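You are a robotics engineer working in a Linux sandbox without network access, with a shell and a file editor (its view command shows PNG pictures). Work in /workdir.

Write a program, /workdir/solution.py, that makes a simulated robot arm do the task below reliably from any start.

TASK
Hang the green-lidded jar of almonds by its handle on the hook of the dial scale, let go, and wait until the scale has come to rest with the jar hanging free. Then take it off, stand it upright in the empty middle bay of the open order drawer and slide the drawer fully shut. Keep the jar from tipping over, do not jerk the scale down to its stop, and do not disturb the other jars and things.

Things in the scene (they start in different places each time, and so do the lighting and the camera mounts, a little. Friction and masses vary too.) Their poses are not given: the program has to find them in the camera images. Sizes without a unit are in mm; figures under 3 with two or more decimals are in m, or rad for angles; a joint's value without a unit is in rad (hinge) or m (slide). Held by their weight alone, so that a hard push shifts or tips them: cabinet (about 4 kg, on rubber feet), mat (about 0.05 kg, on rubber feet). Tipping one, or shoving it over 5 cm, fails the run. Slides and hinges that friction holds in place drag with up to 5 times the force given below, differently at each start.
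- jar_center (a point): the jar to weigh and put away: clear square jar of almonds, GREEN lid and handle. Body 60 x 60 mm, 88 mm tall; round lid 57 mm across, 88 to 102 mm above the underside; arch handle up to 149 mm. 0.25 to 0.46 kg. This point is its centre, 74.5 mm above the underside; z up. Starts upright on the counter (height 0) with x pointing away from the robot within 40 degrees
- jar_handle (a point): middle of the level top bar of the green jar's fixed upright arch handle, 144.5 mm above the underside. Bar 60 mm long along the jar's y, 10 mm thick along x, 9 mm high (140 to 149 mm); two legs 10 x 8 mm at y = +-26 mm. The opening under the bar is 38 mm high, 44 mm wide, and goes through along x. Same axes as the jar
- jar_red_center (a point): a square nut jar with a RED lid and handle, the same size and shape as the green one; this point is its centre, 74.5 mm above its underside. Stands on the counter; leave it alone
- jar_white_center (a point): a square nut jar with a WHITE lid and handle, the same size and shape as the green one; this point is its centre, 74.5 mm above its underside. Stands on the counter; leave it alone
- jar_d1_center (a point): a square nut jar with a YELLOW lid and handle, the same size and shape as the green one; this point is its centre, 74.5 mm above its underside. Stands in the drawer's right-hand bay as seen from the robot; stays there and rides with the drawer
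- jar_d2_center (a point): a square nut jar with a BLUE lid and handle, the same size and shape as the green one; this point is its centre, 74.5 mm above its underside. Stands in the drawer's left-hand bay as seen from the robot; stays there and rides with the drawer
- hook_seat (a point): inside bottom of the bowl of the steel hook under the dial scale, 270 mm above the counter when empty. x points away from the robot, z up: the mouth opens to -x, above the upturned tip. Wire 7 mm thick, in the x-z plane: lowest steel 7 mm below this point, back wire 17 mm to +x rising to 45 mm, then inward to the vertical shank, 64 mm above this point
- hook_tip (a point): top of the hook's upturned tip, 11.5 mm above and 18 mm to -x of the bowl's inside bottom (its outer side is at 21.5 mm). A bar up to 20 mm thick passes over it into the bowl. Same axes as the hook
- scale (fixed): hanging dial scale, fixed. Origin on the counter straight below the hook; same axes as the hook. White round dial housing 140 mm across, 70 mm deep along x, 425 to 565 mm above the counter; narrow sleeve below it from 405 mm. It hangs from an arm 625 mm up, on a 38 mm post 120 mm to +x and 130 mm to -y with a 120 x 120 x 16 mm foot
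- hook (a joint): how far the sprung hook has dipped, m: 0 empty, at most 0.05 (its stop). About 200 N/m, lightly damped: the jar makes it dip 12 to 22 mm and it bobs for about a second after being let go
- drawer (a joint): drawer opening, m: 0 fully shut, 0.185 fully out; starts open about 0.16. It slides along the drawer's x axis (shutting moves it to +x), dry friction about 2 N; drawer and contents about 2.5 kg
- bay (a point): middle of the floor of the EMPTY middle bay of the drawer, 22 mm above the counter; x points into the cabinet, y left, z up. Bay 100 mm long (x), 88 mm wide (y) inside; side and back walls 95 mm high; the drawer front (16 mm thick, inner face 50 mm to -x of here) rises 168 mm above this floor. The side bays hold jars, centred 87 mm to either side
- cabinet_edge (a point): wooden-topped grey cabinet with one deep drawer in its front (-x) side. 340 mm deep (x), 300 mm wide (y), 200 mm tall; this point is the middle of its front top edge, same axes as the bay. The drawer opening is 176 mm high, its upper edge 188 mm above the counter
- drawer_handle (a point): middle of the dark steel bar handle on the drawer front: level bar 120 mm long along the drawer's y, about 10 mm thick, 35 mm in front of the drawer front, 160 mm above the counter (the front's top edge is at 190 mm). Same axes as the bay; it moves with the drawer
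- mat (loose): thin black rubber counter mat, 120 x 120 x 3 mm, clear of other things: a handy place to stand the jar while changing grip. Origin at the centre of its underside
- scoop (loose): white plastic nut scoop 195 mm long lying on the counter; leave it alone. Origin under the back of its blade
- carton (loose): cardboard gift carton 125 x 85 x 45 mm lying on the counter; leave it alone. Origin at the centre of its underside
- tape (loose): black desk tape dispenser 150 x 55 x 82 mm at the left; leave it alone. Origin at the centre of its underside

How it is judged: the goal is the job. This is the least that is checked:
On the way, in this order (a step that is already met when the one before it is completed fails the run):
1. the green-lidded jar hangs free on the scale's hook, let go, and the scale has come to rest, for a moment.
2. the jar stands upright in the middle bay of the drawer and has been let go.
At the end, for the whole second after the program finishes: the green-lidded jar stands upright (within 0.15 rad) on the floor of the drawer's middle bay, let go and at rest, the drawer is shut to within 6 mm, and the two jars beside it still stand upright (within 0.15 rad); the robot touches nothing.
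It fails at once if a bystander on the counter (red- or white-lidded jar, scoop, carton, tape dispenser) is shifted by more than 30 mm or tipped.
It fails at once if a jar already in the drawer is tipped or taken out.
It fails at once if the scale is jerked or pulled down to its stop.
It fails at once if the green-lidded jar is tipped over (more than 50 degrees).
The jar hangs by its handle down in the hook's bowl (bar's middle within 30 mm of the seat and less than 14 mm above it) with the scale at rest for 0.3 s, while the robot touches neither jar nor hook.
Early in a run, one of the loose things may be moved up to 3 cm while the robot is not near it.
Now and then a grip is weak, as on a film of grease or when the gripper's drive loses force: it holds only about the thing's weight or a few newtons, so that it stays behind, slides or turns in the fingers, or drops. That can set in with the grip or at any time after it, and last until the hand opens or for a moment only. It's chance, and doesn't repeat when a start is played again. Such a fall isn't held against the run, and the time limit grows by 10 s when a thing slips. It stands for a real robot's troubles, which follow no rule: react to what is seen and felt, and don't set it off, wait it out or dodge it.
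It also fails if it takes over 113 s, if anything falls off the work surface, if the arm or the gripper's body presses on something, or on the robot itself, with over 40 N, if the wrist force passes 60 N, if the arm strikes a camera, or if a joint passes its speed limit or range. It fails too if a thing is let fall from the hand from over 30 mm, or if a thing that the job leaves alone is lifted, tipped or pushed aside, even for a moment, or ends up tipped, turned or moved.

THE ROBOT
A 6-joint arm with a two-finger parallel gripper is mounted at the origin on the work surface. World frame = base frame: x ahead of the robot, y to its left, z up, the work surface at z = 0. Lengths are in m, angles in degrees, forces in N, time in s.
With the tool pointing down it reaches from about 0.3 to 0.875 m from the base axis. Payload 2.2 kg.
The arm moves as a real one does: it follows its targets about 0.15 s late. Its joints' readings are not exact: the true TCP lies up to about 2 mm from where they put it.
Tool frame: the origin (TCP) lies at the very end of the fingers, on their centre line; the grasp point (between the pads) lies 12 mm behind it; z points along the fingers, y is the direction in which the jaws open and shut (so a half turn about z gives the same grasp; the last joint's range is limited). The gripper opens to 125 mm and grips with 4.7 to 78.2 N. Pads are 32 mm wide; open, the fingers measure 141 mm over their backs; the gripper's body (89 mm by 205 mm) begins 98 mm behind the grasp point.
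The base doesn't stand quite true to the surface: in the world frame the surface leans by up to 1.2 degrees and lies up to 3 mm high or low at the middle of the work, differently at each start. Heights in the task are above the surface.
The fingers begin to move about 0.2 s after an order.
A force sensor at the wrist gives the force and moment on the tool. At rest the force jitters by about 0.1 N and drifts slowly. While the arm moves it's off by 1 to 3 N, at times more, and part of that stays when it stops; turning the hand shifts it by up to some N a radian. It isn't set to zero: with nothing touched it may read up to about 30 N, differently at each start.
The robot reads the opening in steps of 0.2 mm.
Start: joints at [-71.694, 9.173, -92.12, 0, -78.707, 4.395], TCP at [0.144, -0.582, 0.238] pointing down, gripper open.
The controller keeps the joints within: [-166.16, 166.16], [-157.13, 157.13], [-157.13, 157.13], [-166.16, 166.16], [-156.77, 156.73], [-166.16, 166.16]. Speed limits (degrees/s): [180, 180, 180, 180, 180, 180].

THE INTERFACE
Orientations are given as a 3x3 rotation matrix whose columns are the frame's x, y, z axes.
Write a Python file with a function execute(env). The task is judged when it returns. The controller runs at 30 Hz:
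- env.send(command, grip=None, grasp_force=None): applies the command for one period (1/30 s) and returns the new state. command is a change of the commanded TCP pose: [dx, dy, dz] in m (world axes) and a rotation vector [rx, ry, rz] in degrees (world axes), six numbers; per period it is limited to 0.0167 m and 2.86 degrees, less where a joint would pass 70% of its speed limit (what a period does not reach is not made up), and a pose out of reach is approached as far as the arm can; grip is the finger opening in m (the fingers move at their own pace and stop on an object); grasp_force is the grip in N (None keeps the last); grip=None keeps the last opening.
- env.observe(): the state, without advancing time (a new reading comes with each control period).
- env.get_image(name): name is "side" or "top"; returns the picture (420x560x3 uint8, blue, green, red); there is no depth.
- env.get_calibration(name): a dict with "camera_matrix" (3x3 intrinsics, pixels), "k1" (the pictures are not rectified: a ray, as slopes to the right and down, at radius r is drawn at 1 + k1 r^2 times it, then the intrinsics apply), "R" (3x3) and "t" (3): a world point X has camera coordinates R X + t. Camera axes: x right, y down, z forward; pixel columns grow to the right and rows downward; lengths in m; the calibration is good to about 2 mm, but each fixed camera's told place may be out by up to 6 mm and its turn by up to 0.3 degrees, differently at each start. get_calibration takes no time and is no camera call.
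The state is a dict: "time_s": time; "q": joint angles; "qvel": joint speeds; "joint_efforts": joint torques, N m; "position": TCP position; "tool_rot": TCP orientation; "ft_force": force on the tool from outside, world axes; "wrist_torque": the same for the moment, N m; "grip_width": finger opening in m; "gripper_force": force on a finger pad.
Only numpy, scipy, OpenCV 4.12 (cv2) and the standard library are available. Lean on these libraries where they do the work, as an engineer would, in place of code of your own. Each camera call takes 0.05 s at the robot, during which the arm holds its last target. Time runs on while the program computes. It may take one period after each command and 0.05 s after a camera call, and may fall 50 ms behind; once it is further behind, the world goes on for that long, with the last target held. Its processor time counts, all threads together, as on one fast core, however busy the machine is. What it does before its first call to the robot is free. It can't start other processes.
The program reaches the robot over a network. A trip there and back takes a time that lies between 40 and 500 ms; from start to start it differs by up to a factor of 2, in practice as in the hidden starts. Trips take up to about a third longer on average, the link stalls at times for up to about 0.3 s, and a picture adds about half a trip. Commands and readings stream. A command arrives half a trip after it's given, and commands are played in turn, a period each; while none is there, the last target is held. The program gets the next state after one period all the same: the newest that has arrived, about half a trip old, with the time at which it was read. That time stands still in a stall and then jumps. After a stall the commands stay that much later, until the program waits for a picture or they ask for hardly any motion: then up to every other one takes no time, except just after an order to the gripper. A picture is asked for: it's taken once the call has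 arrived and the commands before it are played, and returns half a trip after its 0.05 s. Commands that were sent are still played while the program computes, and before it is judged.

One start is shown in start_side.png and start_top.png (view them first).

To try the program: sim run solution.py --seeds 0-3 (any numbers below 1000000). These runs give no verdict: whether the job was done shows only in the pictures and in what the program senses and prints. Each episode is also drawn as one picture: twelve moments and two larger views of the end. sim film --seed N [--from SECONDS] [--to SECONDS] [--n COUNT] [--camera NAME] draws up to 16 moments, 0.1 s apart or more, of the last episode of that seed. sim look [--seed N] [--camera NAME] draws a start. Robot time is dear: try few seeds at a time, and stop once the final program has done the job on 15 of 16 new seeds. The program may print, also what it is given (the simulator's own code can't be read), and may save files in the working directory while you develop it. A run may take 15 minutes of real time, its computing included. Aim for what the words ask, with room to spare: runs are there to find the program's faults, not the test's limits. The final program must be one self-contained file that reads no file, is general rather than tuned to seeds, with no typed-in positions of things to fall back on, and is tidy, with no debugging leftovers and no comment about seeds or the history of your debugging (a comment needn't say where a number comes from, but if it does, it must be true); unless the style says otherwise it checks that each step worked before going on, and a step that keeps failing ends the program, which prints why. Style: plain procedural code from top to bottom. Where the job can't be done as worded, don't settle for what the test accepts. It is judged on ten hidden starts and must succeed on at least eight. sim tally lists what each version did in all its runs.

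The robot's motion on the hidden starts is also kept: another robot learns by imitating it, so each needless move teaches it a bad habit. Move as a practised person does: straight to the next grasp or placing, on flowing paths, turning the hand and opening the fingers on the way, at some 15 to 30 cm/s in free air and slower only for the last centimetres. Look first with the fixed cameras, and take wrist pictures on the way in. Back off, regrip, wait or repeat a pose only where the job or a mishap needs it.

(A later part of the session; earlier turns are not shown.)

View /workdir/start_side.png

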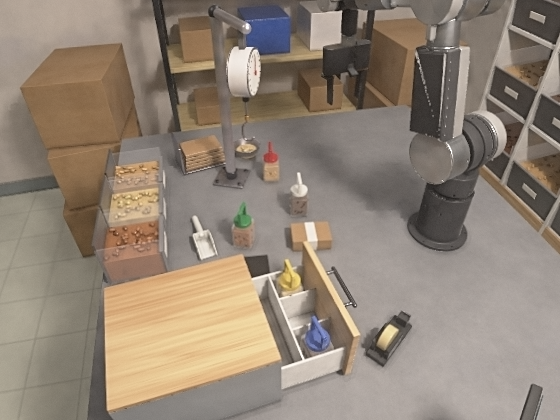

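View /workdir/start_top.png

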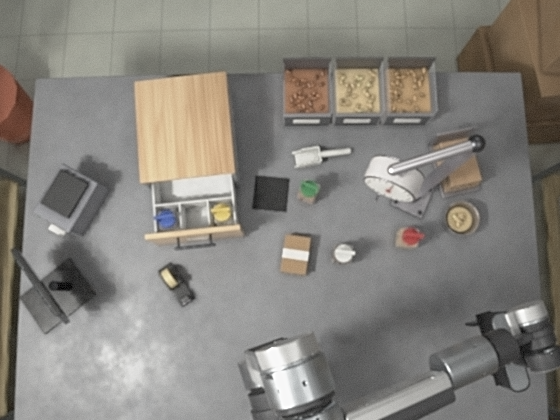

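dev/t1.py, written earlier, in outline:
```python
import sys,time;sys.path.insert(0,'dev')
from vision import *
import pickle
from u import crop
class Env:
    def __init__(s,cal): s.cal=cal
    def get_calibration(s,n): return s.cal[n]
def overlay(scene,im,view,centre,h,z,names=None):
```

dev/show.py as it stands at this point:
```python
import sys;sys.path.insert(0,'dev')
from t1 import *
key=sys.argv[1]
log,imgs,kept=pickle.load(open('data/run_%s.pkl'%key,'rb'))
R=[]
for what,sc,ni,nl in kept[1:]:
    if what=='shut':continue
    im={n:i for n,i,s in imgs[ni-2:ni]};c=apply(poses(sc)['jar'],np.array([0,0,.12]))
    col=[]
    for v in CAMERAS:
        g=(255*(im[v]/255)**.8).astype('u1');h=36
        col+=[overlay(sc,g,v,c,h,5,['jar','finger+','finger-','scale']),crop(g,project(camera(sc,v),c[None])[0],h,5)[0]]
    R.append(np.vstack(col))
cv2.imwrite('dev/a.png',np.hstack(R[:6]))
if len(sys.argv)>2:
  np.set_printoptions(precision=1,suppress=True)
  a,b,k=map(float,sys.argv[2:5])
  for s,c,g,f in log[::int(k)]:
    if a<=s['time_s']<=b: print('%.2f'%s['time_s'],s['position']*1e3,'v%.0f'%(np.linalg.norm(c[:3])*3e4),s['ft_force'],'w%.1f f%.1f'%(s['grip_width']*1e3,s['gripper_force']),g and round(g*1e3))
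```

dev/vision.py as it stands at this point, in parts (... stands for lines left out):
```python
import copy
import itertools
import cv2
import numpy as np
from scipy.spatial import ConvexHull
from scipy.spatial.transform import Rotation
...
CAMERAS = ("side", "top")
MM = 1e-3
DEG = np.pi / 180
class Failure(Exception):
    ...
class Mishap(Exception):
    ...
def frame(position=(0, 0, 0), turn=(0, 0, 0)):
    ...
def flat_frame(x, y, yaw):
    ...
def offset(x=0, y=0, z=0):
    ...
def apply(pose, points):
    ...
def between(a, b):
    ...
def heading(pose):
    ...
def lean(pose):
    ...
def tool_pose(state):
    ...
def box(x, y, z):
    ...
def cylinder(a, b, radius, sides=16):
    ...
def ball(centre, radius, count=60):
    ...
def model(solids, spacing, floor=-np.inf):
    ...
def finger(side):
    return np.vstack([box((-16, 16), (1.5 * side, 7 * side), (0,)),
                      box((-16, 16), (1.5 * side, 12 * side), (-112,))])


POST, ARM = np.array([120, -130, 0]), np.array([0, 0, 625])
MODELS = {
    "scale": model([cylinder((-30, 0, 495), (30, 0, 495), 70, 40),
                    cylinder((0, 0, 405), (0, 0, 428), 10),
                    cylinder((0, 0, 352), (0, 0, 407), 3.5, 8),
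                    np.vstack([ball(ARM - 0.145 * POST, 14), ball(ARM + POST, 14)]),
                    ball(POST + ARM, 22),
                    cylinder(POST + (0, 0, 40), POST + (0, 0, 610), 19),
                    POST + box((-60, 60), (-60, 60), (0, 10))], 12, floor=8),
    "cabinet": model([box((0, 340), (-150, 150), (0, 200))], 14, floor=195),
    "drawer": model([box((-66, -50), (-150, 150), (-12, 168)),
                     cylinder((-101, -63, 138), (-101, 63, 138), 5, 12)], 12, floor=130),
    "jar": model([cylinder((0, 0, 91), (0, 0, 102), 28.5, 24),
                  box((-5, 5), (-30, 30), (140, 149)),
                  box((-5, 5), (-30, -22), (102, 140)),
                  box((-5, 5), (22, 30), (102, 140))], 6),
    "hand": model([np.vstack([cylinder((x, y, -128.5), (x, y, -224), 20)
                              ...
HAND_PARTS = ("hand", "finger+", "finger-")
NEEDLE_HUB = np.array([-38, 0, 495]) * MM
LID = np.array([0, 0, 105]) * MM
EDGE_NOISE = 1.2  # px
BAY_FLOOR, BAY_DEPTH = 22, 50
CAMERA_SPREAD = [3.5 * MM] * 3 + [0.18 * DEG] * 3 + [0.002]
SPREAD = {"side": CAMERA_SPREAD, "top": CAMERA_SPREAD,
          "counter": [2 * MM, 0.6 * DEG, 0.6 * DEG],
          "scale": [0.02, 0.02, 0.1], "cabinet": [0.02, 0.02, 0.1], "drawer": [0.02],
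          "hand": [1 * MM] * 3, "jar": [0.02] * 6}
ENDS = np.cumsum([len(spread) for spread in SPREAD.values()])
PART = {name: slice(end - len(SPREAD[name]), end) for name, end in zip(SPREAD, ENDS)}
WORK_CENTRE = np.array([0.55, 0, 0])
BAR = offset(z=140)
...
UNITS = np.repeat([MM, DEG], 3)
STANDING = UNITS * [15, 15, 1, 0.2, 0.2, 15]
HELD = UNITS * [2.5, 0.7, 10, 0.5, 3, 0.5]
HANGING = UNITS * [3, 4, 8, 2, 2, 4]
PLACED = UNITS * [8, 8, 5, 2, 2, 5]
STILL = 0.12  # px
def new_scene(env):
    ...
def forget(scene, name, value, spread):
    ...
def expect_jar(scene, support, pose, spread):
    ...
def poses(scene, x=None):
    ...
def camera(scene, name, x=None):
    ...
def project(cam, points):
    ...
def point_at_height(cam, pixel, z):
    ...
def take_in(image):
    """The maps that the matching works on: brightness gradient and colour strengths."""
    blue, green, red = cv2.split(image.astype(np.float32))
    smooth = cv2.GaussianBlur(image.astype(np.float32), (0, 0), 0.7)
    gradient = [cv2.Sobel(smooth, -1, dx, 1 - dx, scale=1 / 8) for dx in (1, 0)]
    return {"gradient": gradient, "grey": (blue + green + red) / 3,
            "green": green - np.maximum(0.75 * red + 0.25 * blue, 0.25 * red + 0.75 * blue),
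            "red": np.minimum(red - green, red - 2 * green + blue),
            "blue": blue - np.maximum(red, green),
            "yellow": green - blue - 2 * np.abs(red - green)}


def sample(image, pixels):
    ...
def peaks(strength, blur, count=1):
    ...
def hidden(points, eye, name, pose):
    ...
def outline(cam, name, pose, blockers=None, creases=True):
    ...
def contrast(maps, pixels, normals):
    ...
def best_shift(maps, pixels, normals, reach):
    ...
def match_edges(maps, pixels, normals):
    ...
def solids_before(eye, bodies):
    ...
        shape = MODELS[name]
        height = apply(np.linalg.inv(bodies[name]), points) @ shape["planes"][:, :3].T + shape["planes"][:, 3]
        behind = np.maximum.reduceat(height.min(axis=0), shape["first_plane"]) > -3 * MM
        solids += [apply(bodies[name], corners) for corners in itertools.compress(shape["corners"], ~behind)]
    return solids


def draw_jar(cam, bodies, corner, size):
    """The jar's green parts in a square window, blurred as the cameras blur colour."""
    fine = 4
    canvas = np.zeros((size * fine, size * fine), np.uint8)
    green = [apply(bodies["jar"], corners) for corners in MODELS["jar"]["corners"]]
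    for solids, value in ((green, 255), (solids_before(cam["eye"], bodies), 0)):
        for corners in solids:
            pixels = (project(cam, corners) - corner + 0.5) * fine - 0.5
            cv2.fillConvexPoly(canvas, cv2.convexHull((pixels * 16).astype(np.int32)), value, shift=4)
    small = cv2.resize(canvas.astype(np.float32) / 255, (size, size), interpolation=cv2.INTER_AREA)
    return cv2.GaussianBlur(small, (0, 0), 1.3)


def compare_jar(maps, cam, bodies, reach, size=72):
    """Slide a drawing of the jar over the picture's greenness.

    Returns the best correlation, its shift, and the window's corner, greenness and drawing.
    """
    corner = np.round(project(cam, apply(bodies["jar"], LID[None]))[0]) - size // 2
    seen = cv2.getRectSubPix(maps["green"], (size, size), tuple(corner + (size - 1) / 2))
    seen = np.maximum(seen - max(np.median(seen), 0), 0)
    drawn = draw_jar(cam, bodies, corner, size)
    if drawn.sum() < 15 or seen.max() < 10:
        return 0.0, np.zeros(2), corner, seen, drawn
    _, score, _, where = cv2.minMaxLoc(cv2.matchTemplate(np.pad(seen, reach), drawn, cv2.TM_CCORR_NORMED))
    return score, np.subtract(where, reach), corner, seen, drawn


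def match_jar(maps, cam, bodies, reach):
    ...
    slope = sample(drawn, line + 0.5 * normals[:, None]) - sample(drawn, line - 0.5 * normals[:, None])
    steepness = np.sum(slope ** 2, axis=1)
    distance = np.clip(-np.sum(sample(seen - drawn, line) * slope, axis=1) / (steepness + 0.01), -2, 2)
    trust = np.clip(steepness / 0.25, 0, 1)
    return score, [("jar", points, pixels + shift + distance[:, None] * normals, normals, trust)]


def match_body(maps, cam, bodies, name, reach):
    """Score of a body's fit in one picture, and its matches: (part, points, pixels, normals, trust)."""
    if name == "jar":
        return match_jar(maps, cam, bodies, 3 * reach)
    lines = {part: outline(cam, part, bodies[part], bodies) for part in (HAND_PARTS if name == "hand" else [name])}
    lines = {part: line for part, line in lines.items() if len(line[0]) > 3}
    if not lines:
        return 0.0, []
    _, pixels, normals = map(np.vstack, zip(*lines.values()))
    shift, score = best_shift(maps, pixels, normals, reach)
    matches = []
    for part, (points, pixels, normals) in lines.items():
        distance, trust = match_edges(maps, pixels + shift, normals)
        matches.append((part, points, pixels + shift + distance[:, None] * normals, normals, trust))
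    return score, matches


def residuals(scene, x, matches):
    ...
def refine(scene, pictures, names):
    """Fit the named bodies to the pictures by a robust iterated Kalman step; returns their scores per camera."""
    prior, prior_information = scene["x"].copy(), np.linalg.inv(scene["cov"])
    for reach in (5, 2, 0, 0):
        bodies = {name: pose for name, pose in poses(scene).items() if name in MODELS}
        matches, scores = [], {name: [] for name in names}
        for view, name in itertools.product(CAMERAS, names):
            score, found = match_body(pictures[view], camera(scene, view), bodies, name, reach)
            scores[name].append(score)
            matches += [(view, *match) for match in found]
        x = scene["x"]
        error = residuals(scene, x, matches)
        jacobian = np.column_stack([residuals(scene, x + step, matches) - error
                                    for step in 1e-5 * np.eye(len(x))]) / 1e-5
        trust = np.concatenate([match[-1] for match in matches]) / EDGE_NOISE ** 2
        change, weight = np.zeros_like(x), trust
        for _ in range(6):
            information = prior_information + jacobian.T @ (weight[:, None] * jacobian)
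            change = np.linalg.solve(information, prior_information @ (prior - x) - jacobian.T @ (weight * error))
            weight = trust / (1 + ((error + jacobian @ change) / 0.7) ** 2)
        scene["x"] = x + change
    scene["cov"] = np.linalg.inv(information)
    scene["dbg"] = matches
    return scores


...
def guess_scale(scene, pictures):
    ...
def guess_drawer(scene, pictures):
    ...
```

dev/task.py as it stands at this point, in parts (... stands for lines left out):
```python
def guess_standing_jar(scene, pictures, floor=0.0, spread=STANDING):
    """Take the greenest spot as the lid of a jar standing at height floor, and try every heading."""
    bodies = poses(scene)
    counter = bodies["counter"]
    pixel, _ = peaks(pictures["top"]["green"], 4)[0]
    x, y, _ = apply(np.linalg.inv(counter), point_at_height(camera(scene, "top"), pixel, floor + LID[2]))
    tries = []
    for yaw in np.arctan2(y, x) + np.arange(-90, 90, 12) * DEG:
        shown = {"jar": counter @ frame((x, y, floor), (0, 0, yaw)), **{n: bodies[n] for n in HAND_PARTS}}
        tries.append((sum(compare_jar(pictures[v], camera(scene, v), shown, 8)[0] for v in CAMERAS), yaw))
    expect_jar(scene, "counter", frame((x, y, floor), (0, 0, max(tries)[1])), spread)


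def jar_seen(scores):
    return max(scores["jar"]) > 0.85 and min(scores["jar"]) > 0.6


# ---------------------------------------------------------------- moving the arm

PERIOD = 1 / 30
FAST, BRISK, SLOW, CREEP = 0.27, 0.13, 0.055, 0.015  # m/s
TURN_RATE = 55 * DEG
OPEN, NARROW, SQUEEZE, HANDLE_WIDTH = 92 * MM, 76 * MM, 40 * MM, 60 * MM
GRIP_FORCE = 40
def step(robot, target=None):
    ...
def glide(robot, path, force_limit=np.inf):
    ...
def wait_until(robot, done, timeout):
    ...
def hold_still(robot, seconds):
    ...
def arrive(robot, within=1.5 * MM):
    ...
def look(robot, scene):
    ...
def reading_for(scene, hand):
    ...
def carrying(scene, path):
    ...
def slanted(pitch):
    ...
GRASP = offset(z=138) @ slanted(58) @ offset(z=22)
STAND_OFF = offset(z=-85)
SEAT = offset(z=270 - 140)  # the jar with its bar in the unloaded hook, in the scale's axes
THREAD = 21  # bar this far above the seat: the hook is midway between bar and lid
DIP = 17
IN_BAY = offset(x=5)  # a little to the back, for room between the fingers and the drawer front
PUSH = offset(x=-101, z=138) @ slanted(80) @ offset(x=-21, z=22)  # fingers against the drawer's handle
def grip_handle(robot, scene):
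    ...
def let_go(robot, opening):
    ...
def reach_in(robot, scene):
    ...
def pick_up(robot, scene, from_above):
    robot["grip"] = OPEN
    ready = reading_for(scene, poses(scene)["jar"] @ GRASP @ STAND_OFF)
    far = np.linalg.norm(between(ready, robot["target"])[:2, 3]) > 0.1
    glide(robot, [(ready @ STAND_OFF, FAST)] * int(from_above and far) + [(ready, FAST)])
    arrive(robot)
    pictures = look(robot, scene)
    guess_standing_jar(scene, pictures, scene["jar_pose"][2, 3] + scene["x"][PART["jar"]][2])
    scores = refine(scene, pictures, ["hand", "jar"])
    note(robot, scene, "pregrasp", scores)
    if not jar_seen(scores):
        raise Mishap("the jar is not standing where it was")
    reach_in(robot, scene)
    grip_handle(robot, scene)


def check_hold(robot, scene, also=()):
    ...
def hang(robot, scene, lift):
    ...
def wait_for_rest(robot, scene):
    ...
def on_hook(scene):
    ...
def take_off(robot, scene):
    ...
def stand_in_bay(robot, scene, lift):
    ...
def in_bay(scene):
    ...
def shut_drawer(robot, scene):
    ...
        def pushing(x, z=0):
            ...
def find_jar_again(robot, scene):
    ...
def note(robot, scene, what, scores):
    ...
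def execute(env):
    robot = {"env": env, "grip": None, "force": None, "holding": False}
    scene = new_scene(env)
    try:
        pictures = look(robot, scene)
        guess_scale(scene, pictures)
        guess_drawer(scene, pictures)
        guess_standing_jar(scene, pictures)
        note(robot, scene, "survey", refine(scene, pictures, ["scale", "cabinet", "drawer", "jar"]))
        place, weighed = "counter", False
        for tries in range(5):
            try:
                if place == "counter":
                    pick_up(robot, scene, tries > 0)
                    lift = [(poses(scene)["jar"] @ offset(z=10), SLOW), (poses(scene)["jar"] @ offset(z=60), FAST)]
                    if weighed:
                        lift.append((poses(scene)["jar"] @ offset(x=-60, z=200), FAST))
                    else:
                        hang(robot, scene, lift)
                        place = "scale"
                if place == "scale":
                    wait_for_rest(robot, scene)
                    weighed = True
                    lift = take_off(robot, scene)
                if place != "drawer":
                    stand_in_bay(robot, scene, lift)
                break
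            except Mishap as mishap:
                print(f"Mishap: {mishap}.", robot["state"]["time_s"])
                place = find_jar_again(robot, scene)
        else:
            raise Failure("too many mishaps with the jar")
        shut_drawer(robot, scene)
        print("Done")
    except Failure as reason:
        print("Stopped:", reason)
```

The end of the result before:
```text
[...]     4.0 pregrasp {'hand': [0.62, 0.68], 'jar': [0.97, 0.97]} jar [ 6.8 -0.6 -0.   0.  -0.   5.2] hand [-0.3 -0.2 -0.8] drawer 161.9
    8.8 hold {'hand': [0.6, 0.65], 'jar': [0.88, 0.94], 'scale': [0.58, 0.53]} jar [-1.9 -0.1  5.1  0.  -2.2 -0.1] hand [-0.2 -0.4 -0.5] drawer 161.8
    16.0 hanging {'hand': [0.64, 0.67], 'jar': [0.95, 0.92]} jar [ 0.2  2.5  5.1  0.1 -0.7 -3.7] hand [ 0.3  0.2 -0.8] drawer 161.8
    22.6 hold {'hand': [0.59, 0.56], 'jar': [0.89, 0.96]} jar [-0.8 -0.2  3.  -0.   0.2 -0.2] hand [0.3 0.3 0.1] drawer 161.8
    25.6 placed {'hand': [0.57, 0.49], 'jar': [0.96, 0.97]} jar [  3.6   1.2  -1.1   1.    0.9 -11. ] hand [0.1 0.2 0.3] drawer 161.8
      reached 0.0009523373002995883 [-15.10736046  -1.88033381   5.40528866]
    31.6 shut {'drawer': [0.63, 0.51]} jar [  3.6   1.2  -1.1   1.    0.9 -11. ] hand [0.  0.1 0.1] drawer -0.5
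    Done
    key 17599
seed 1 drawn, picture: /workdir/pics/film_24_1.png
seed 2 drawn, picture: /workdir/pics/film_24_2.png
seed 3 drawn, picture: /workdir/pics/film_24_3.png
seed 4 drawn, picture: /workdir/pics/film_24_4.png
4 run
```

```bash
cd /workdir; cat > dev/t5.py <<'E'
import sys,copy,glob;sys.path.insert(0,'dev')
from t1 import *
import vision
np.set_printoptions(precision=2,suppress=True,linewidth=220)
SP={'hold':HELD,'hanging':HANGING,'placed':PLACED,'pregrasp':STANDING}
runs=[pickle.load(open(f,'rb')) for f in sorted(glob.glob('data/run_*.pkl'))]
def ev(verbose=False):
  D={}
  for log,imgs,kept in runs:
    nh=0
    for what,sc0,ni,nl in kept:
        if what not in SP or what=='pregrasp': continue
        sc=copy.deepcopy(sc0);P={n:take_in(i) for n,i,s in imgs[ni-2:ni]}
        forget(sc,'jar',0,SP[what]);r=refine(sc,P,['jar'])
        if what=='hold': nh+=1
        v=sc['x'][PART['jar']]/UNITS
        if what!='hold':
            B=poses(sc);v[1]=between(B['hand'],B['jar']@BAR)[1,3]*1e3
        D.setdefault(what+(str(nh) if what=='hold' else ''),[]).append(np.r_[v,r['jar']])
  for k,v in D.items():
    v=np.array(v);print('%8s'%k,v.mean(0),v.std(0))
    if verbose: print(v)
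if __name__=='__main__':
  for g in (0,.5,.8,1.):
    vision.SHADE=g;print(g);ev()
  for log,imgs,kept in runs:
    h=[k for k in kept if k[0]=='hanging'][0];h0=[k for k in kept if k[0]=='hold'][0];sc=h[1]
    spots=project(camera(sc,'side'),apply(poses(sc)['jar'],np.array([[0,0,40],[0,0,95]])*MM)).astype('f4')
    S=[(cv2.cvtColor(i,6),s['time_s']) for n,i,s in imgs[h0[2]:h[2]] if n=='side']
    t0=[l[0]['time_s'] for l in log[h0[3]:] if l[0]['grip_width']>.063][0];print()
    for g,t in S: print('%.2f'%(t-t0),(cv2.calcOpticalFlowPyrLK(S[-1][0],g,spots,None,winSize=(15,15),maxLevel=1)[0]-spots).ravel())
E
python3 - <<'E'
s=open('dev/vision.py').read()
s=s.replace('''    return cv2.GaussianBlur(small, (0, 0), 1.3)
''','''    return small
SHADE=1
''')
s=s.replace('''    drawn = draw_jar(cam, bodies, corner, size)
    if drawn.sum() < 15 or seen.max() < 10:
        return 0.0, np.zeros(2), corner, seen, drawn
    _, score, _, where = cv2.minMaxLoc(cv2.matchTemplate(np.pad(seen, reach), drawn, cv2.TM_CCORR_NORMED))
    return score, np.subtract(where, reach), corner, seen, drawn
''','''    mask = draw_jar(cam, bodies, corner, size)
    drawn = cv2.GaussianBlur(mask, (0, 0), 1.3)
    if drawn.sum() < 15 or seen.max() < 10:
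        return 0.0, np.zeros(2), corner, seen, drawn
    _, score, _, where = cv2.minMaxLoc(cv2.matchTemplate(np.pad(seen, reach), drawn, cv2.TM_CCORR_NORMED))
    shift = np.subtract(where, reach)
    if SHADE:
        light = cv2.getRectSubPix(maps["grey"], (size, size), tuple(corner + shift + (size - 1) / 2))
        inner = mask ** 3
        light = cv2.GaussianBlur(light * inner, (0, 0), 1.3) / (cv2.GaussianBlur(inner, (0, 0), 1.3) + 1e-6)
        drawn = cv2.GaussianBlur(mask * (light / (np.sum(light * mask) / mask.sum())) ** SHADE, (0, 0), 1.3)
        s2 = cv2.warpAffine(seen, np.c_[np.eye(2), -shift], seen.shape)
        score = np.sum(s2 * drawn) / np.sqrt(np.sum(s2 ** 2) * np.sum(drawn ** 2))
    return score, shift, corner, seen, drawn
''')
open('dev/vision.py','w').write(s)
E
export OMP_NUM_THREADS=1 OPENBLAS_NUM_THREADS=1; python3 dev/t5.py; python3 dev/show.py 17599
```

View /workdir/dev/a.png

```text
0
   hold1 [-0.48  0.1   0.19  0.02 -0.99 -0.01  0.95  0.96] [1.09 0.13 2.69 0.02 0.9  0.04 0.04 0.02]
 hanging [ 0.18  0.48  0.61  0.26 -0.69 -0.95  0.96  0.94] [0.48 2.11 3.23 0.52 0.32 3.1  0.02 0.02]
   hold2 [-0.63 -0.05  2.44  0.01  0.14 -0.14  0.94  0.93] [0.63 0.04 1.11 0.02 0.68 0.08 0.03 0.03]
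  placed [ 2.2  -2.05  0.01  0.5   0.58 -8.43  0.98  0.96] [1.33 2.39 1.15 0.31 0.34 4.14 0.01 0.02]
0.5
   hold1 [-0.58  0.12  0.49  0.03 -1.08 -0.01  0.97  0.96] [0.95 0.11 2.37 0.01 1.05 0.03 0.03 0.02]
 hanging [-0.02  0.46  1.17  0.21 -0.84 -0.77  0.96  0.94] [0.61 1.71 2.59 0.44 0.36 2.78 0.02 0.03]
   hold2 [-0.6  -0.06  2.64  0.01  0.53 -0.11  0.94  0.94] [0.89 0.07 1.17 0.02 0.59 0.09 0.03 0.04]
  placed [ 2.03 -1.92 -0.12  0.44  0.8  -8.05  0.98  0.97] [1.36 2.22 0.75 0.34 0.43 3.8  0.01 0.02]
0.8
   hold1 [-0.75  0.13  0.54  0.03 -1.21 -0.01  0.97  0.96] [0.87 0.11 2.2  0.01 0.96 0.03 0.02 0.02]
 hanging [-0.18  0.42  1.47  0.15 -0.87 -0.54  0.96  0.93] [0.82 1.59 2.37 0.39 0.37 2.39 0.03 0.03]
   hold2 [-0.62 -0.05  2.4   0.01  0.64 -0.09  0.93  0.94] [0.84 0.07 1.21 0.02 0.65 0.08 0.03 0.04]
  placed [ 1.83 -1.86 -0.13  0.38  0.83 -7.7   0.98  0.97] [1.39 2.15 0.71 0.34 0.47 3.63 0.01 0.02]
1.0
   hold1 [-0.91  0.12  0.48  0.03 -1.31 -0.01  0.97  0.96] [0.85 0.1  2.05 0.01 0.91 0.03 0.02 0.02]
 hanging [-0.27  0.34  1.6   0.14 -0.9  -0.58  0.95  0.93] [0.95 1.46 2.17 0.33 0.39 2.07 0.03 0.03]
   hold2 [-0.62 -0.04  2.2   0.01  0.72 -0.08  0.93  0.94] [0.8  0.07 1.16 0.02 0.68 0.07 0.04 0.04]
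  placed [ 1.69 -1.9  -0.06  0.32  0.82 -7.42  0.98  0.97] [1.37 2.07 0.81 0.33 0.49 3.55 0.01 0.02]

0.61 [-0.19  0.07 -0.1  -0.09]
0.93 [ 0.3  -0.05  0.06 -0.22]
1.15 [-0.04  0.02 -0.03  0.03]
1.38 [-0.11  0.08 -0.01  0.04]
1.61 [ 0.11 -0.04  0.03 -0.03]
1.84 [-0.08  0.01 -0.04  0.05]
2.08 [0.   0.05 0.01 0.02]
2.31 [ 0.05 -0.04  0.02 -0.  ]
2.53 [-0.05  0.04  0.    0.04]
2.78 [-0.03  0.   -0.   -0.01]
3.01 [-0.03 -0.   -0.01 -0.01]
3.24 [ 0.01  0.01 -0.01  0.  ]
3.47 [-0.01  0.01 -0.   -0.02]
3.70 [-0.    0.    0.    0.01]
3.93 [-0.    0.02 -0.01  0.01]
4.40 [0. 0. 0. 0.]

0.68 [-0.05  0.03 -0.13 -0.09]
1.02 [-0.12  0.09 -0.11  0.04]
1.28 [ 0.01 -0.04 -0.07  0.  ]
1.54 [ 0.04  0.02 -0.02 -0.01]
1.80 [-0.08  0.04 -0.02  0.01]
2.06 [-0.04 -0.03 -0.01 -0.02]
2.33 [-0.03  0.03 -0.04  0.  ]
2.58 [-0.02 -0.   -0.   -0.02]
2.85 [ 0.02  0.   -0.   -0.01]
3.11 [ 0.01  0.01  0.   -0.03]
3.38 [ 0.03 -0.02  0.01 -0.02]
3.63 [ 0.02 -0.    0.01 -0.02]
3.89 [ 0.02  0.   -0.02 -0.  ]
4.42 [0. 0. 0. 0.]

0.91 [-0.09  0.11 -0.07  0.02]
1.39 [ 0.01  0.02  0.   -0.  ]
1.77 [-0.01  0.01 -0.    0.01]
2.14 [-0.01  0.01 -0.01 -0.01]
2.53 [ 0.01 -0.01 -0.   -0.  ]
2.91 [-0.01 -0.01 -0.    0.01]
3.27 [ 0.01 -0.    0.02  0.02]
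3.67 [ 0.   -0.02 -0.   -0.01]
4.43 [0. 0. 0. 0.]

0.61 [ 0.15 -0.07  0.21 -0.28]
0.93 [-0.45  0.07 -0.11  0.1 ]
1.16 [0.06 0.   0.03 0.01]
1.39 [-0.02 -0.07  0.1  -0.17]
1.62 [-0.28  0.1  -0.03  0.05]
1.86 [ 0.08 -0.    0.08 -0.09]
2.09 [ 0.05 -0.04 -0.05  0.03]
2.33 [0.03 0.08 0.03 0.01]
2.56 [ 0.07 -0.05  0.11 -0.18]
2.80 [-0.13  0.04  0.04 -0.03]
3.03 [-0.07  0.03 -0.01  0.03]
3.28 [ 0.07 -0.02  0.09 -0.12]
3.47 [-0.14  0.07  0.06 -0.03]
3.98 [0. 0. 0. 0.]

0.72 [ 0.   -0.07 -0.07 -0.02]
1.07 [0.04 0.08 0.02 0.02]
1.36 [ 0.15  0.02 -0.06  0.05]
1.63 [-0.01  0.05 -0.01 -0.01]
1.91 [ 0.01 -0.04 -0.04 -0.01]
2.18 [ 0.02  0.01  0.   -0.02]
2.45 [ 0.03  0.04 -0.03 -0.  ]
2.73 [ 0.01 -0.01 -0.03 -0.03]
3.01 [ 0.01  0.03 -0.02 -0.01]
3.30 [ 0.04 -0.02 -0.03 -0.04]
3.57 [ 0.01  0.03 -0.01 -0.01]
3.84 [-0.    0.02  0.01 -0.  ]
4.40 [0. 0. 0. 0.]
```

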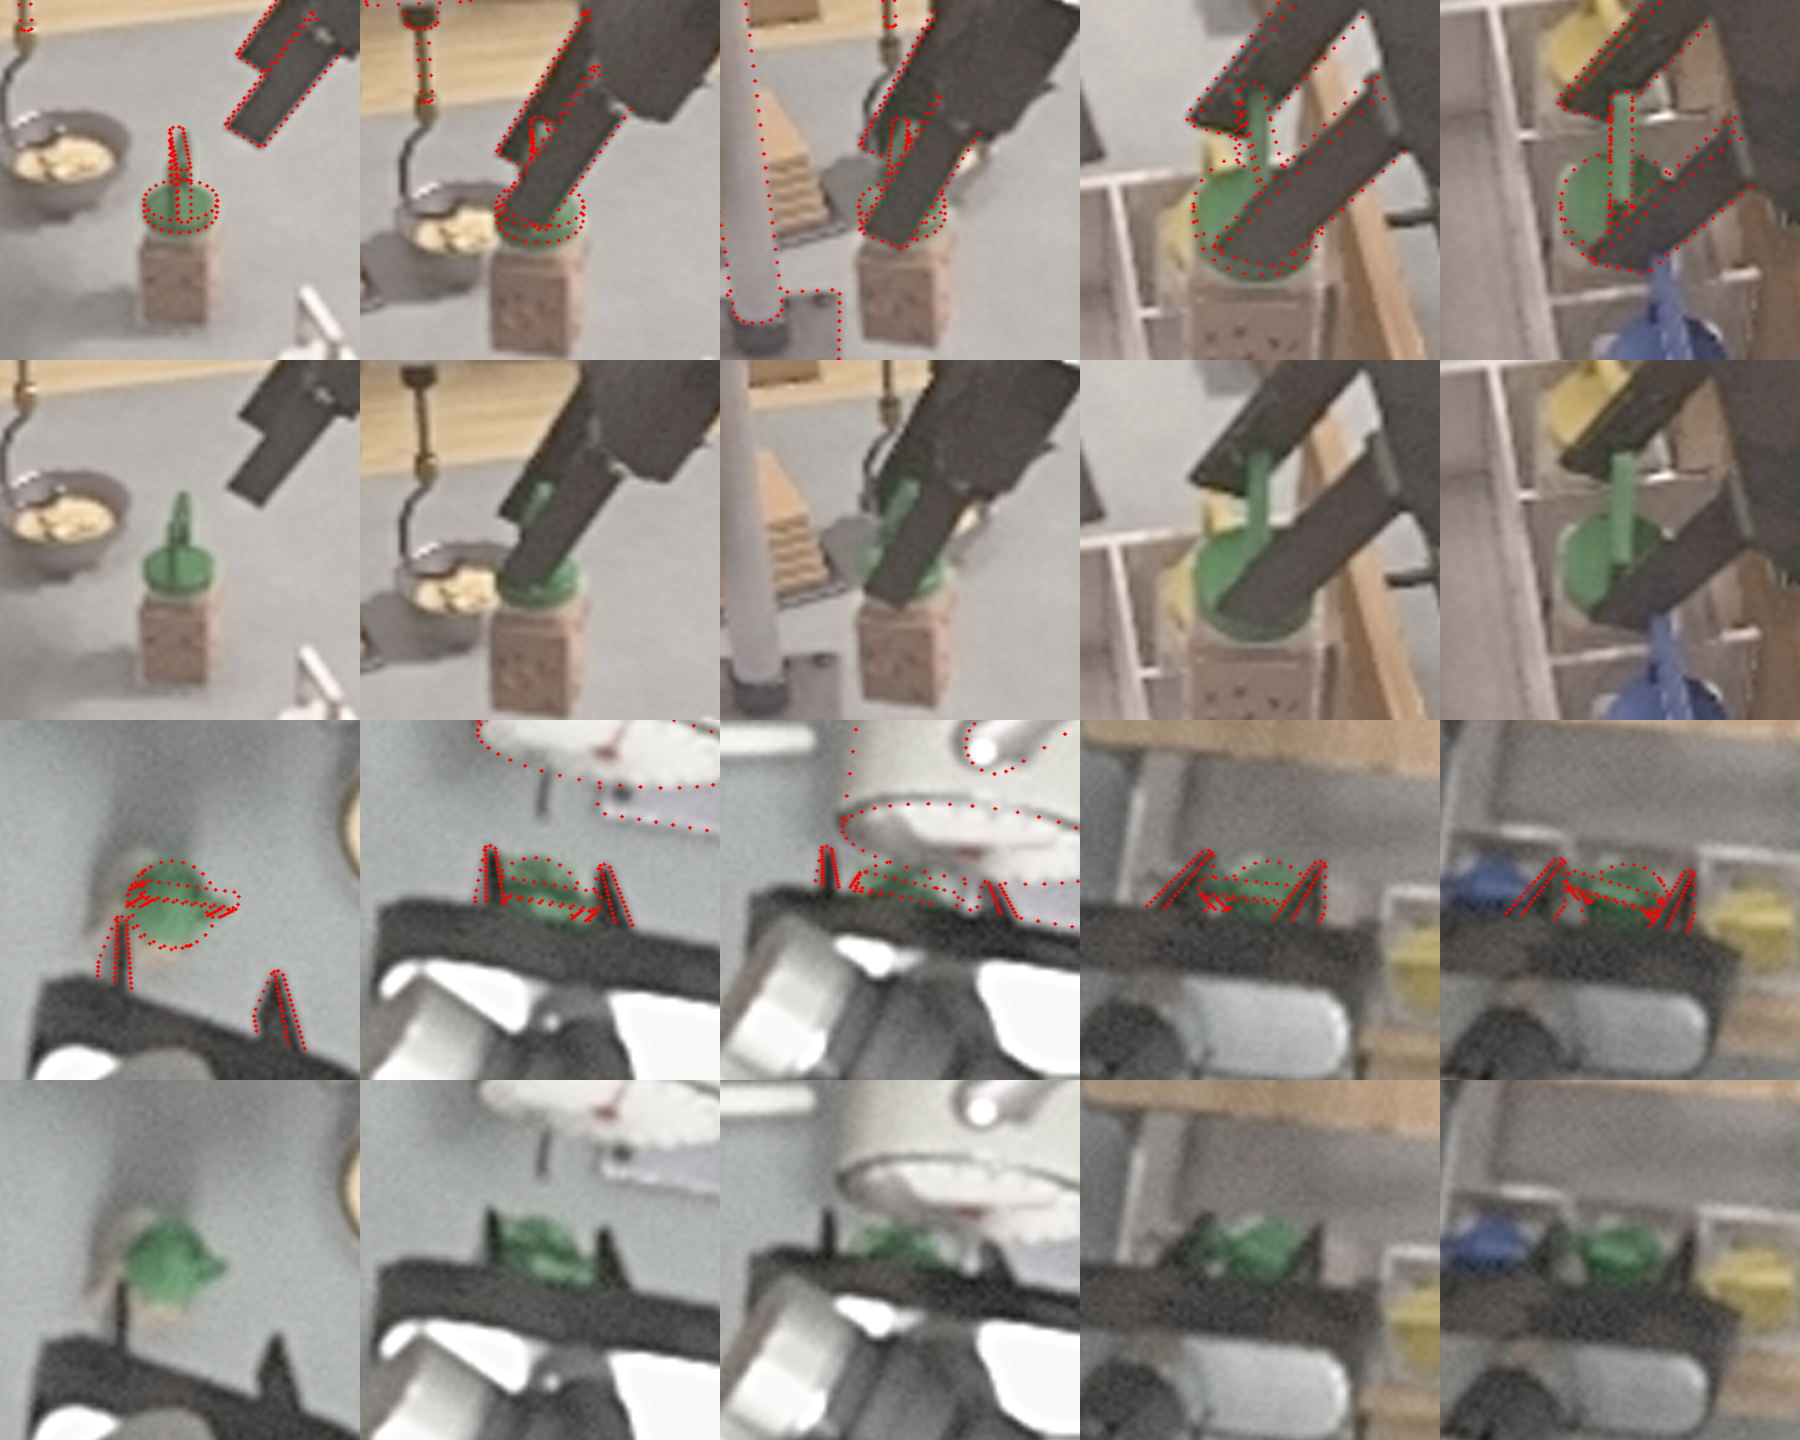

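```bash
cd /workdir; cat > dev/t6.py <<'E'
import sys,copy,glob;sys.path.insert(0,'dev')
from t1 import *
import vision
vision.SHADE=0
np.set_printoptions(precision=3,suppress=True,linewidth=220)
runs=[pickle.load(open(f,'rb')) for f in sorted(glob.glob('data/run_*.pkl'))]
T=[]
for log,imgs,kept in runs:
    what,sc,ni,nl=kept[1];im={n:i for n,i,s in imgs[ni-2:ni]};P={n:take_in(im[n]) for n in im};B={k:v for k,v in poses(sc).items() if k in MODELS}
    print(heading(B['jar'])/DEG,sorted(set(round(l[0]['grip_width']*1e3,1) for l in log if l[0]['gripper_force']>30)))
    col=[]
    for v in CAMERAS:
        cam=camera(sc,v);s,sh,corner,seen,drawn=compare_jar(P[v],cam,B,2)
        print(v,np.array([compare_jar(P[v],cam,{**B,'jar':B['jar']@frame(turn=(0,0,a*DEG))},2)[0] for a in range(-20,21,5)]))
        c=apply(B['jar'],LID);col.append(overlay(sc,im[v],v,c,20,7,['jar']))
        col.append(crop(im[v],project(cam,c[None])[0],20,7)[0])
        for a in(seen/seen.max(),): col.append(cv2.cvtColor(cv2.resize((a[16:56,16:56]*255).astype('u1'),(280,280),interpolation=cv2.INTER_CUBIC),8))
    T.append(np.hstack(col))
cv2.imwrite('dev/a.png',np.vstack(T))
E
python3 dev/t6.py
```

View /workdir/dev/a.png

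```text
-6.949464452725931 [57.9, 58.1]
side [0.975 0.98  0.982 0.977 0.977 0.974 0.966 0.957 0.946]
top [0.987 0.987 0.986 0.984 0.981 0.979 0.976 0.973 0.972]
-6.923741147165568 [58.9, 59.3, 59.5]
side [0.953 0.966 0.972 0.976 0.969 0.959 0.948 0.934 0.919]
top [0.969 0.969 0.969 0.968 0.966 0.965 0.962 0.961 0.959]
-19.480647861028462 [59.5, 59.7]
side [0.968 0.98  0.983 0.985 0.986 0.981 0.977 0.977 0.974]
top [0.987 0.988 0.988 0.988 0.987 0.985 0.982 0.979 0.977]
-8.143168241589652 [59.7, 59.9, 60.1]
side [0.947 0.957 0.967 0.974 0.976 0.975 0.969 0.962 0.953]
top [0.97  0.971 0.971 0.97  0.969 0.968 0.966 0.965 0.963]
-23.958047193816963 [59.7, 59.9]
side [0.958 0.968 0.977 0.982 0.983 0.981 0.975 0.967 0.96 ]
top [0.988 0.989 0.99  0.99  0.99  0.988 0.987 0.985 0.982]
```

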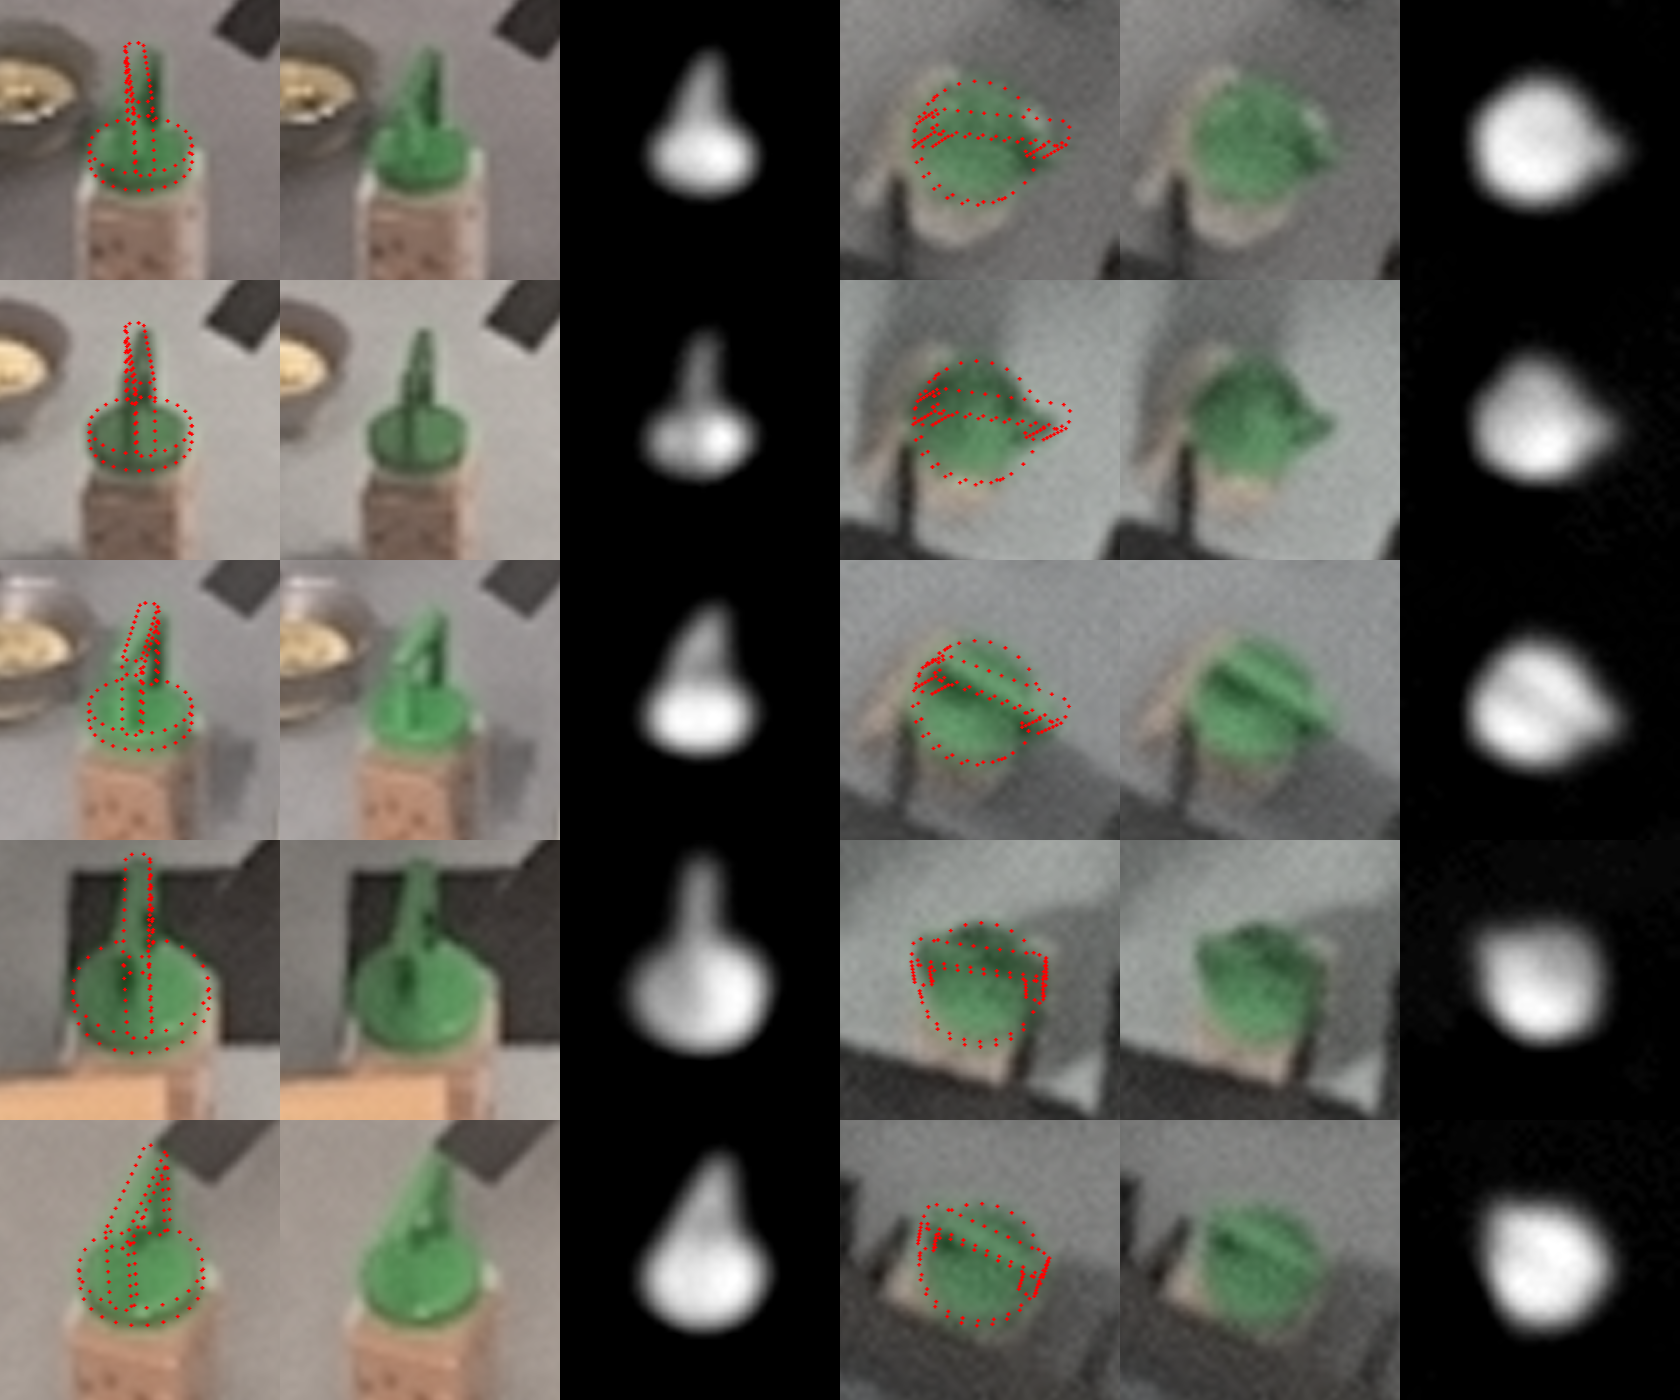

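```bash
cd /workdir; python3 - <<'E'
s=open('dev/vision.py').read()
a=s.index('def draw_jar');b=s.index('def match_body')
s=s[:a]+'''def coverage(cam, solids, corner):
    """The share of each pixel in the window at corner that the solids cover."""
    fine = 6
    canvas = np.zeros((WINDOW * fine, WINDOW * fine), np.uint8)
    for corners in solids:
        pixels = (project(cam, corners) - corner + 0.5) * fine - 0.5
        cv2.fillConvexPoly(canvas, cv2.convexHull((pixels * 16).astype(np.int32)), 255, shift=4)
    return cv2.resize(canvas, (WINDOW, WINDOW), interpolation=cv2.INTER_AREA).astype(np.float32) / 255


def colour_blur(image):
    return cv2.GaussianBlur(image, (0, 0), COLOUR_BLUR)


def correlation(a, b):
    return np.sum(a * b) / np.sqrt(np.sum(a * a) * np.sum(b * b) + 1e-9)


def fit_jar(maps, cam, bodies, reach):
    """Move a drawing of the jar's green parts to fit one picture's greenness.

    A coarse shift within reach pixels is followed by one Gauss-Newton step in place and turn.
    Returns the correlation before that step and the moved pose.
    """
    pose = bodies["jar"]
    lid = apply(pose, LID)
    corner = np.round(project(cam, lid[None])[0]) - WINDOW // 2
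    seen, grey = (cv2.getRectSubPix(maps[name], (WINDOW, WINDOW), tuple(corner + (WINDOW - 1) / 2))
                  for name in ("green", "grey"))
    seen = np.maximum(seen - max(np.median(seen), 0), 0)
    clear = 1 - coverage(cam, solids_before(cam["eye"], bodies), corner)
    pixel_size = (lid - cam["eye"]) @ cam["R"][2] / cam["K"][0, 0]

    def moved(change):
        turn = frame(LID, (0, *change[2:] * 6 * DEG)) @ frame(-LID)
        return frame(change[:2] @ cam["R"][:2] * pixel_size) @ pose @ turn

    def mask(change):
        return clear * coverage(cam, [apply(moved(change), part) for part in MODELS["jar"]["corners"]], corner)

    change = np.zeros(4)
    shape = mask(change)
    if shape.sum() < 15 or seen.max() < 8:
        return 0.0, pose
    if reach:
        fits = cv2.matchTemplate(np.pad(seen, reach), colour_blur(shape), cv2.TM_CCORR)
        change[:2] = np.subtract(cv2.minMaxLoc(fits)[3], reach)
        shape = mask(change)
    # Shadowed green is less green, so the drawing is shaded with the picture's own brightness.
    light = (cv2.GaussianBlur(grey * shape ** 3, (0, 0), LB) / (cv2.GaussianBlur(shape ** 3, (0, 0), LB) + 1e-9)) ** SHADE
    drawn = colour_blur(light * shape)
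    slopes = [colour_blur(light * (mask(change + nudge) - mask(change - nudge))) for nudge in 0.5 * np.eye(4)]
    basis = np.column_stack([image.ravel() for image in (*slopes, drawn)]) / (drawn.max() + 1e-9)
    weights = np.linalg.solve(basis.T @ basis + np.diag([0.05] * 4 + [1e-6]), basis.T @ seen.ravel())
    return correlation(seen, drawn), moved(change + np.clip(weights[:4] / max(weights[4], 1), -2, 2))

WINDOW, COLOUR_BLUR, SHADE, LB = 64, 1.7, 1, 1.0


def match_jar(maps, cam, bodies, reach):
    score, pose = fit_jar(maps, cam, bodies, reach)
    points, _, normals = outline(cam, "jar", bodies["jar"], bodies, creases=False)
    if score < 0.5 or len(points) < 4:
        return score, []
    return score, [("jar", points, project(cam, apply(pose, points)), normals, np.ones(len(points)))]


'''+s[b:]
s=s.replace('"green": green - np.maximum(0.75 * red + 0.25 * blue, 0.25 * red + 0.75 * blue),','"green": np.minimum(green - (red + blue) / 2, 2 * (green - np.maximum(red, blue)) + 25),')
s=s.replace('cylinder((0, 0, 91), (0, 0, 102)','cylinder((0, 0, 88), (0, 0, 102)')
s=s.replace('return match_jar(maps, cam, bodies, 3 * reach)','return match_jar(maps, cam, bodies, 14 if reach > 2 else 0)')
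s=s.replace('for reach in (5, 2, 0, 0):','for reach in (5, 2, 0, 0, 0):')
open('dev/vision.py','w').write(s)
s=open('dev/task.py').read()
a=s.index('def guess_standing_jar');b=s.index('def jar_seen')
g='''def guess_standing_jar(scene, pictures):
    """Take the greenest spot as the lid of the jar on the counter, and try headings all round."""
    bodies = poses(scene)
    lid = point_at_height(camera(scene, "top"), peaks(pictures["top"]["green"], 4)[0][0], LID[2])
    x, y, _ = apply(np.linalg.inv(bodies["counter"]), lid)
    tries = []
    for yaw in np.arctan2(y, x) + np.arange(-75, 91, 15) * DEG:
        shown = {"jar": bodies["counter"] @ flat_frame(x, y, yaw), **{n: bodies[n] for n in HAND_PARTS}}
        tries.append((sum(fit_jar(pictures[v], camera(scene, v), shown, 8, False)[0] for v in CAMERAS), yaw))
    expect_jar(scene, "counter", flat_frame(x, y, max(tries)[1]), STANDING)


'''
open('dev/task.py','w').write((s[:a]+s[b:]).replace('guess_standing_jar(scene, pictures, scene["jar_pose"][2, 3] + scene["x"][PART["jar"]][2])','guess_standing_jar(scene, pictures)'))
s=open('dev/vision.py').read()
s=s.replace('def fit_jar(maps, cam, bodies, reach):','def fit_jar(maps, cam, bodies, reach, improve=True):').replace('    slopes = [colour','    if not improve:\n        return correlation(seen, drawn), moved(change)\n    slopes = [colour')
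open('dev/vision.py','w').write(s+g)
E
cat > dev/t6.py <<'E'
import sys,copy,glob;sys.path.insert(0,'dev')
from t1 import *
import vision
np.set_printoptions(precision=3,suppress=True,linewidth=220)
runs=[pickle.load(open(f,'rb')) for f in sorted(glob.glob('data/run_*.pkl'))]
C=[(kept[1][1],{n:i for n,i,s in imgs[kept[1][2]-2:kept[1][2]]}) for log,imgs,kept in runs]+[start(k)[:2] for k in range(5,16)]
C=[(sc,im,{n:take_in(im[n]) for n in im}) for sc,im in C]
def ev():
    R=[]
    for sc,im,P in C:
        B={k:v for k,v in poses(sc).items() if k in MODELS};r=[]
        for v in CAMERAS:
            b=dict(B)
            for i in range(6):
                s,p=fit_jar(P[v],camera(sc,v),b,0);b['jar']=B['jar']@frame(between(B['jar'],p@frame(LID))[:3,3]-LID,(0,0,heading(between(B['jar'],p))))
            r+=[s,heading(b['jar'])/DEG]
        R.append(r)
    R=np.array(R);d=R[:,1]-R[:,3];return R[:,0].mean(),R[:,2].mean(),d.mean(),d.std()
if len(sys.argv)>1:
  for bl in (1.3,1.6,1.9,2.2):
    for sh,lb in ((0,1),(.6,1),(1,1),(1,.6)):
        vision.COLOUR_BLUR,vision.SHADE,vision.LB=bl,sh,lb;print(bl,sh,lb,np.array(ev())*[1,1,1,1])
else:
  T=[]
  for sc,im,P in C:
    t=time.process_time();guess_standing_jar(sc,P);t1=time.process_time();r=refine(sc,P,['jar']);B=poses(sc);c=apply(B['jar'],LID);print(np.array([heading(B['jar'])/DEG,*r['jar'],t1-t,time.process_time()-t1]),sc['x'][PART['jar']]/UNITS)
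    T.append(np.hstack([f for v in CAMERAS for f in (overlay(sc,im[v],v,c,16,7,['jar']),crop(im[v],project(camera(sc,v),c[None])[0],16,7)[0])]))
  cv2.imwrite('dev/a.png',np.hstack([np.vstack(T[:8]),np.vstack(T[8:16])]))
E
export OMP_NUM_THREADS=1 OPENBLAS_NUM_THREADS=1; python3 dev/t6.py s
```

```text
Traceback (most recent call last):
  File "/workdir/dev/t6.py", line 6, in <module>
    C=[(kept[1][1],{n:i for n,i,s in imgs[kept[1][2]-2:kept[1][2]]}) for log,imgs,kept in runs]+[start(k)[:2] for k in range(5,16)]
                                                                                                 ~~~~~^^^
  File "/workdir/dev/t1.py", line 22, in start
    r=refine(sc,P,[('scale',),('cabinet',),('drawer',),('jar',)]);t.append(time.process_time())
  File "/workdir/dev/vision.py", line 429, in refine
    score, found = match_body(pictures[view], camera(scene, view), bodies, name, reach)
                   ~~~~~~~~~~^^^^^^^^^^^^^^^^^^^^^^^^^^^^^^^^^^^^^^^^^^^^^^^^^^^^^^^^^^
  File "/workdir/dev/vision.py", line 401, in match_body
    lines = {part: outline(cam, part, bodies[part], bodies) for part in (HAND_PARTS if name == "hand" else [name])}
                                      ~~~~~~^^^^^^
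KeyError: ('scale',)
```

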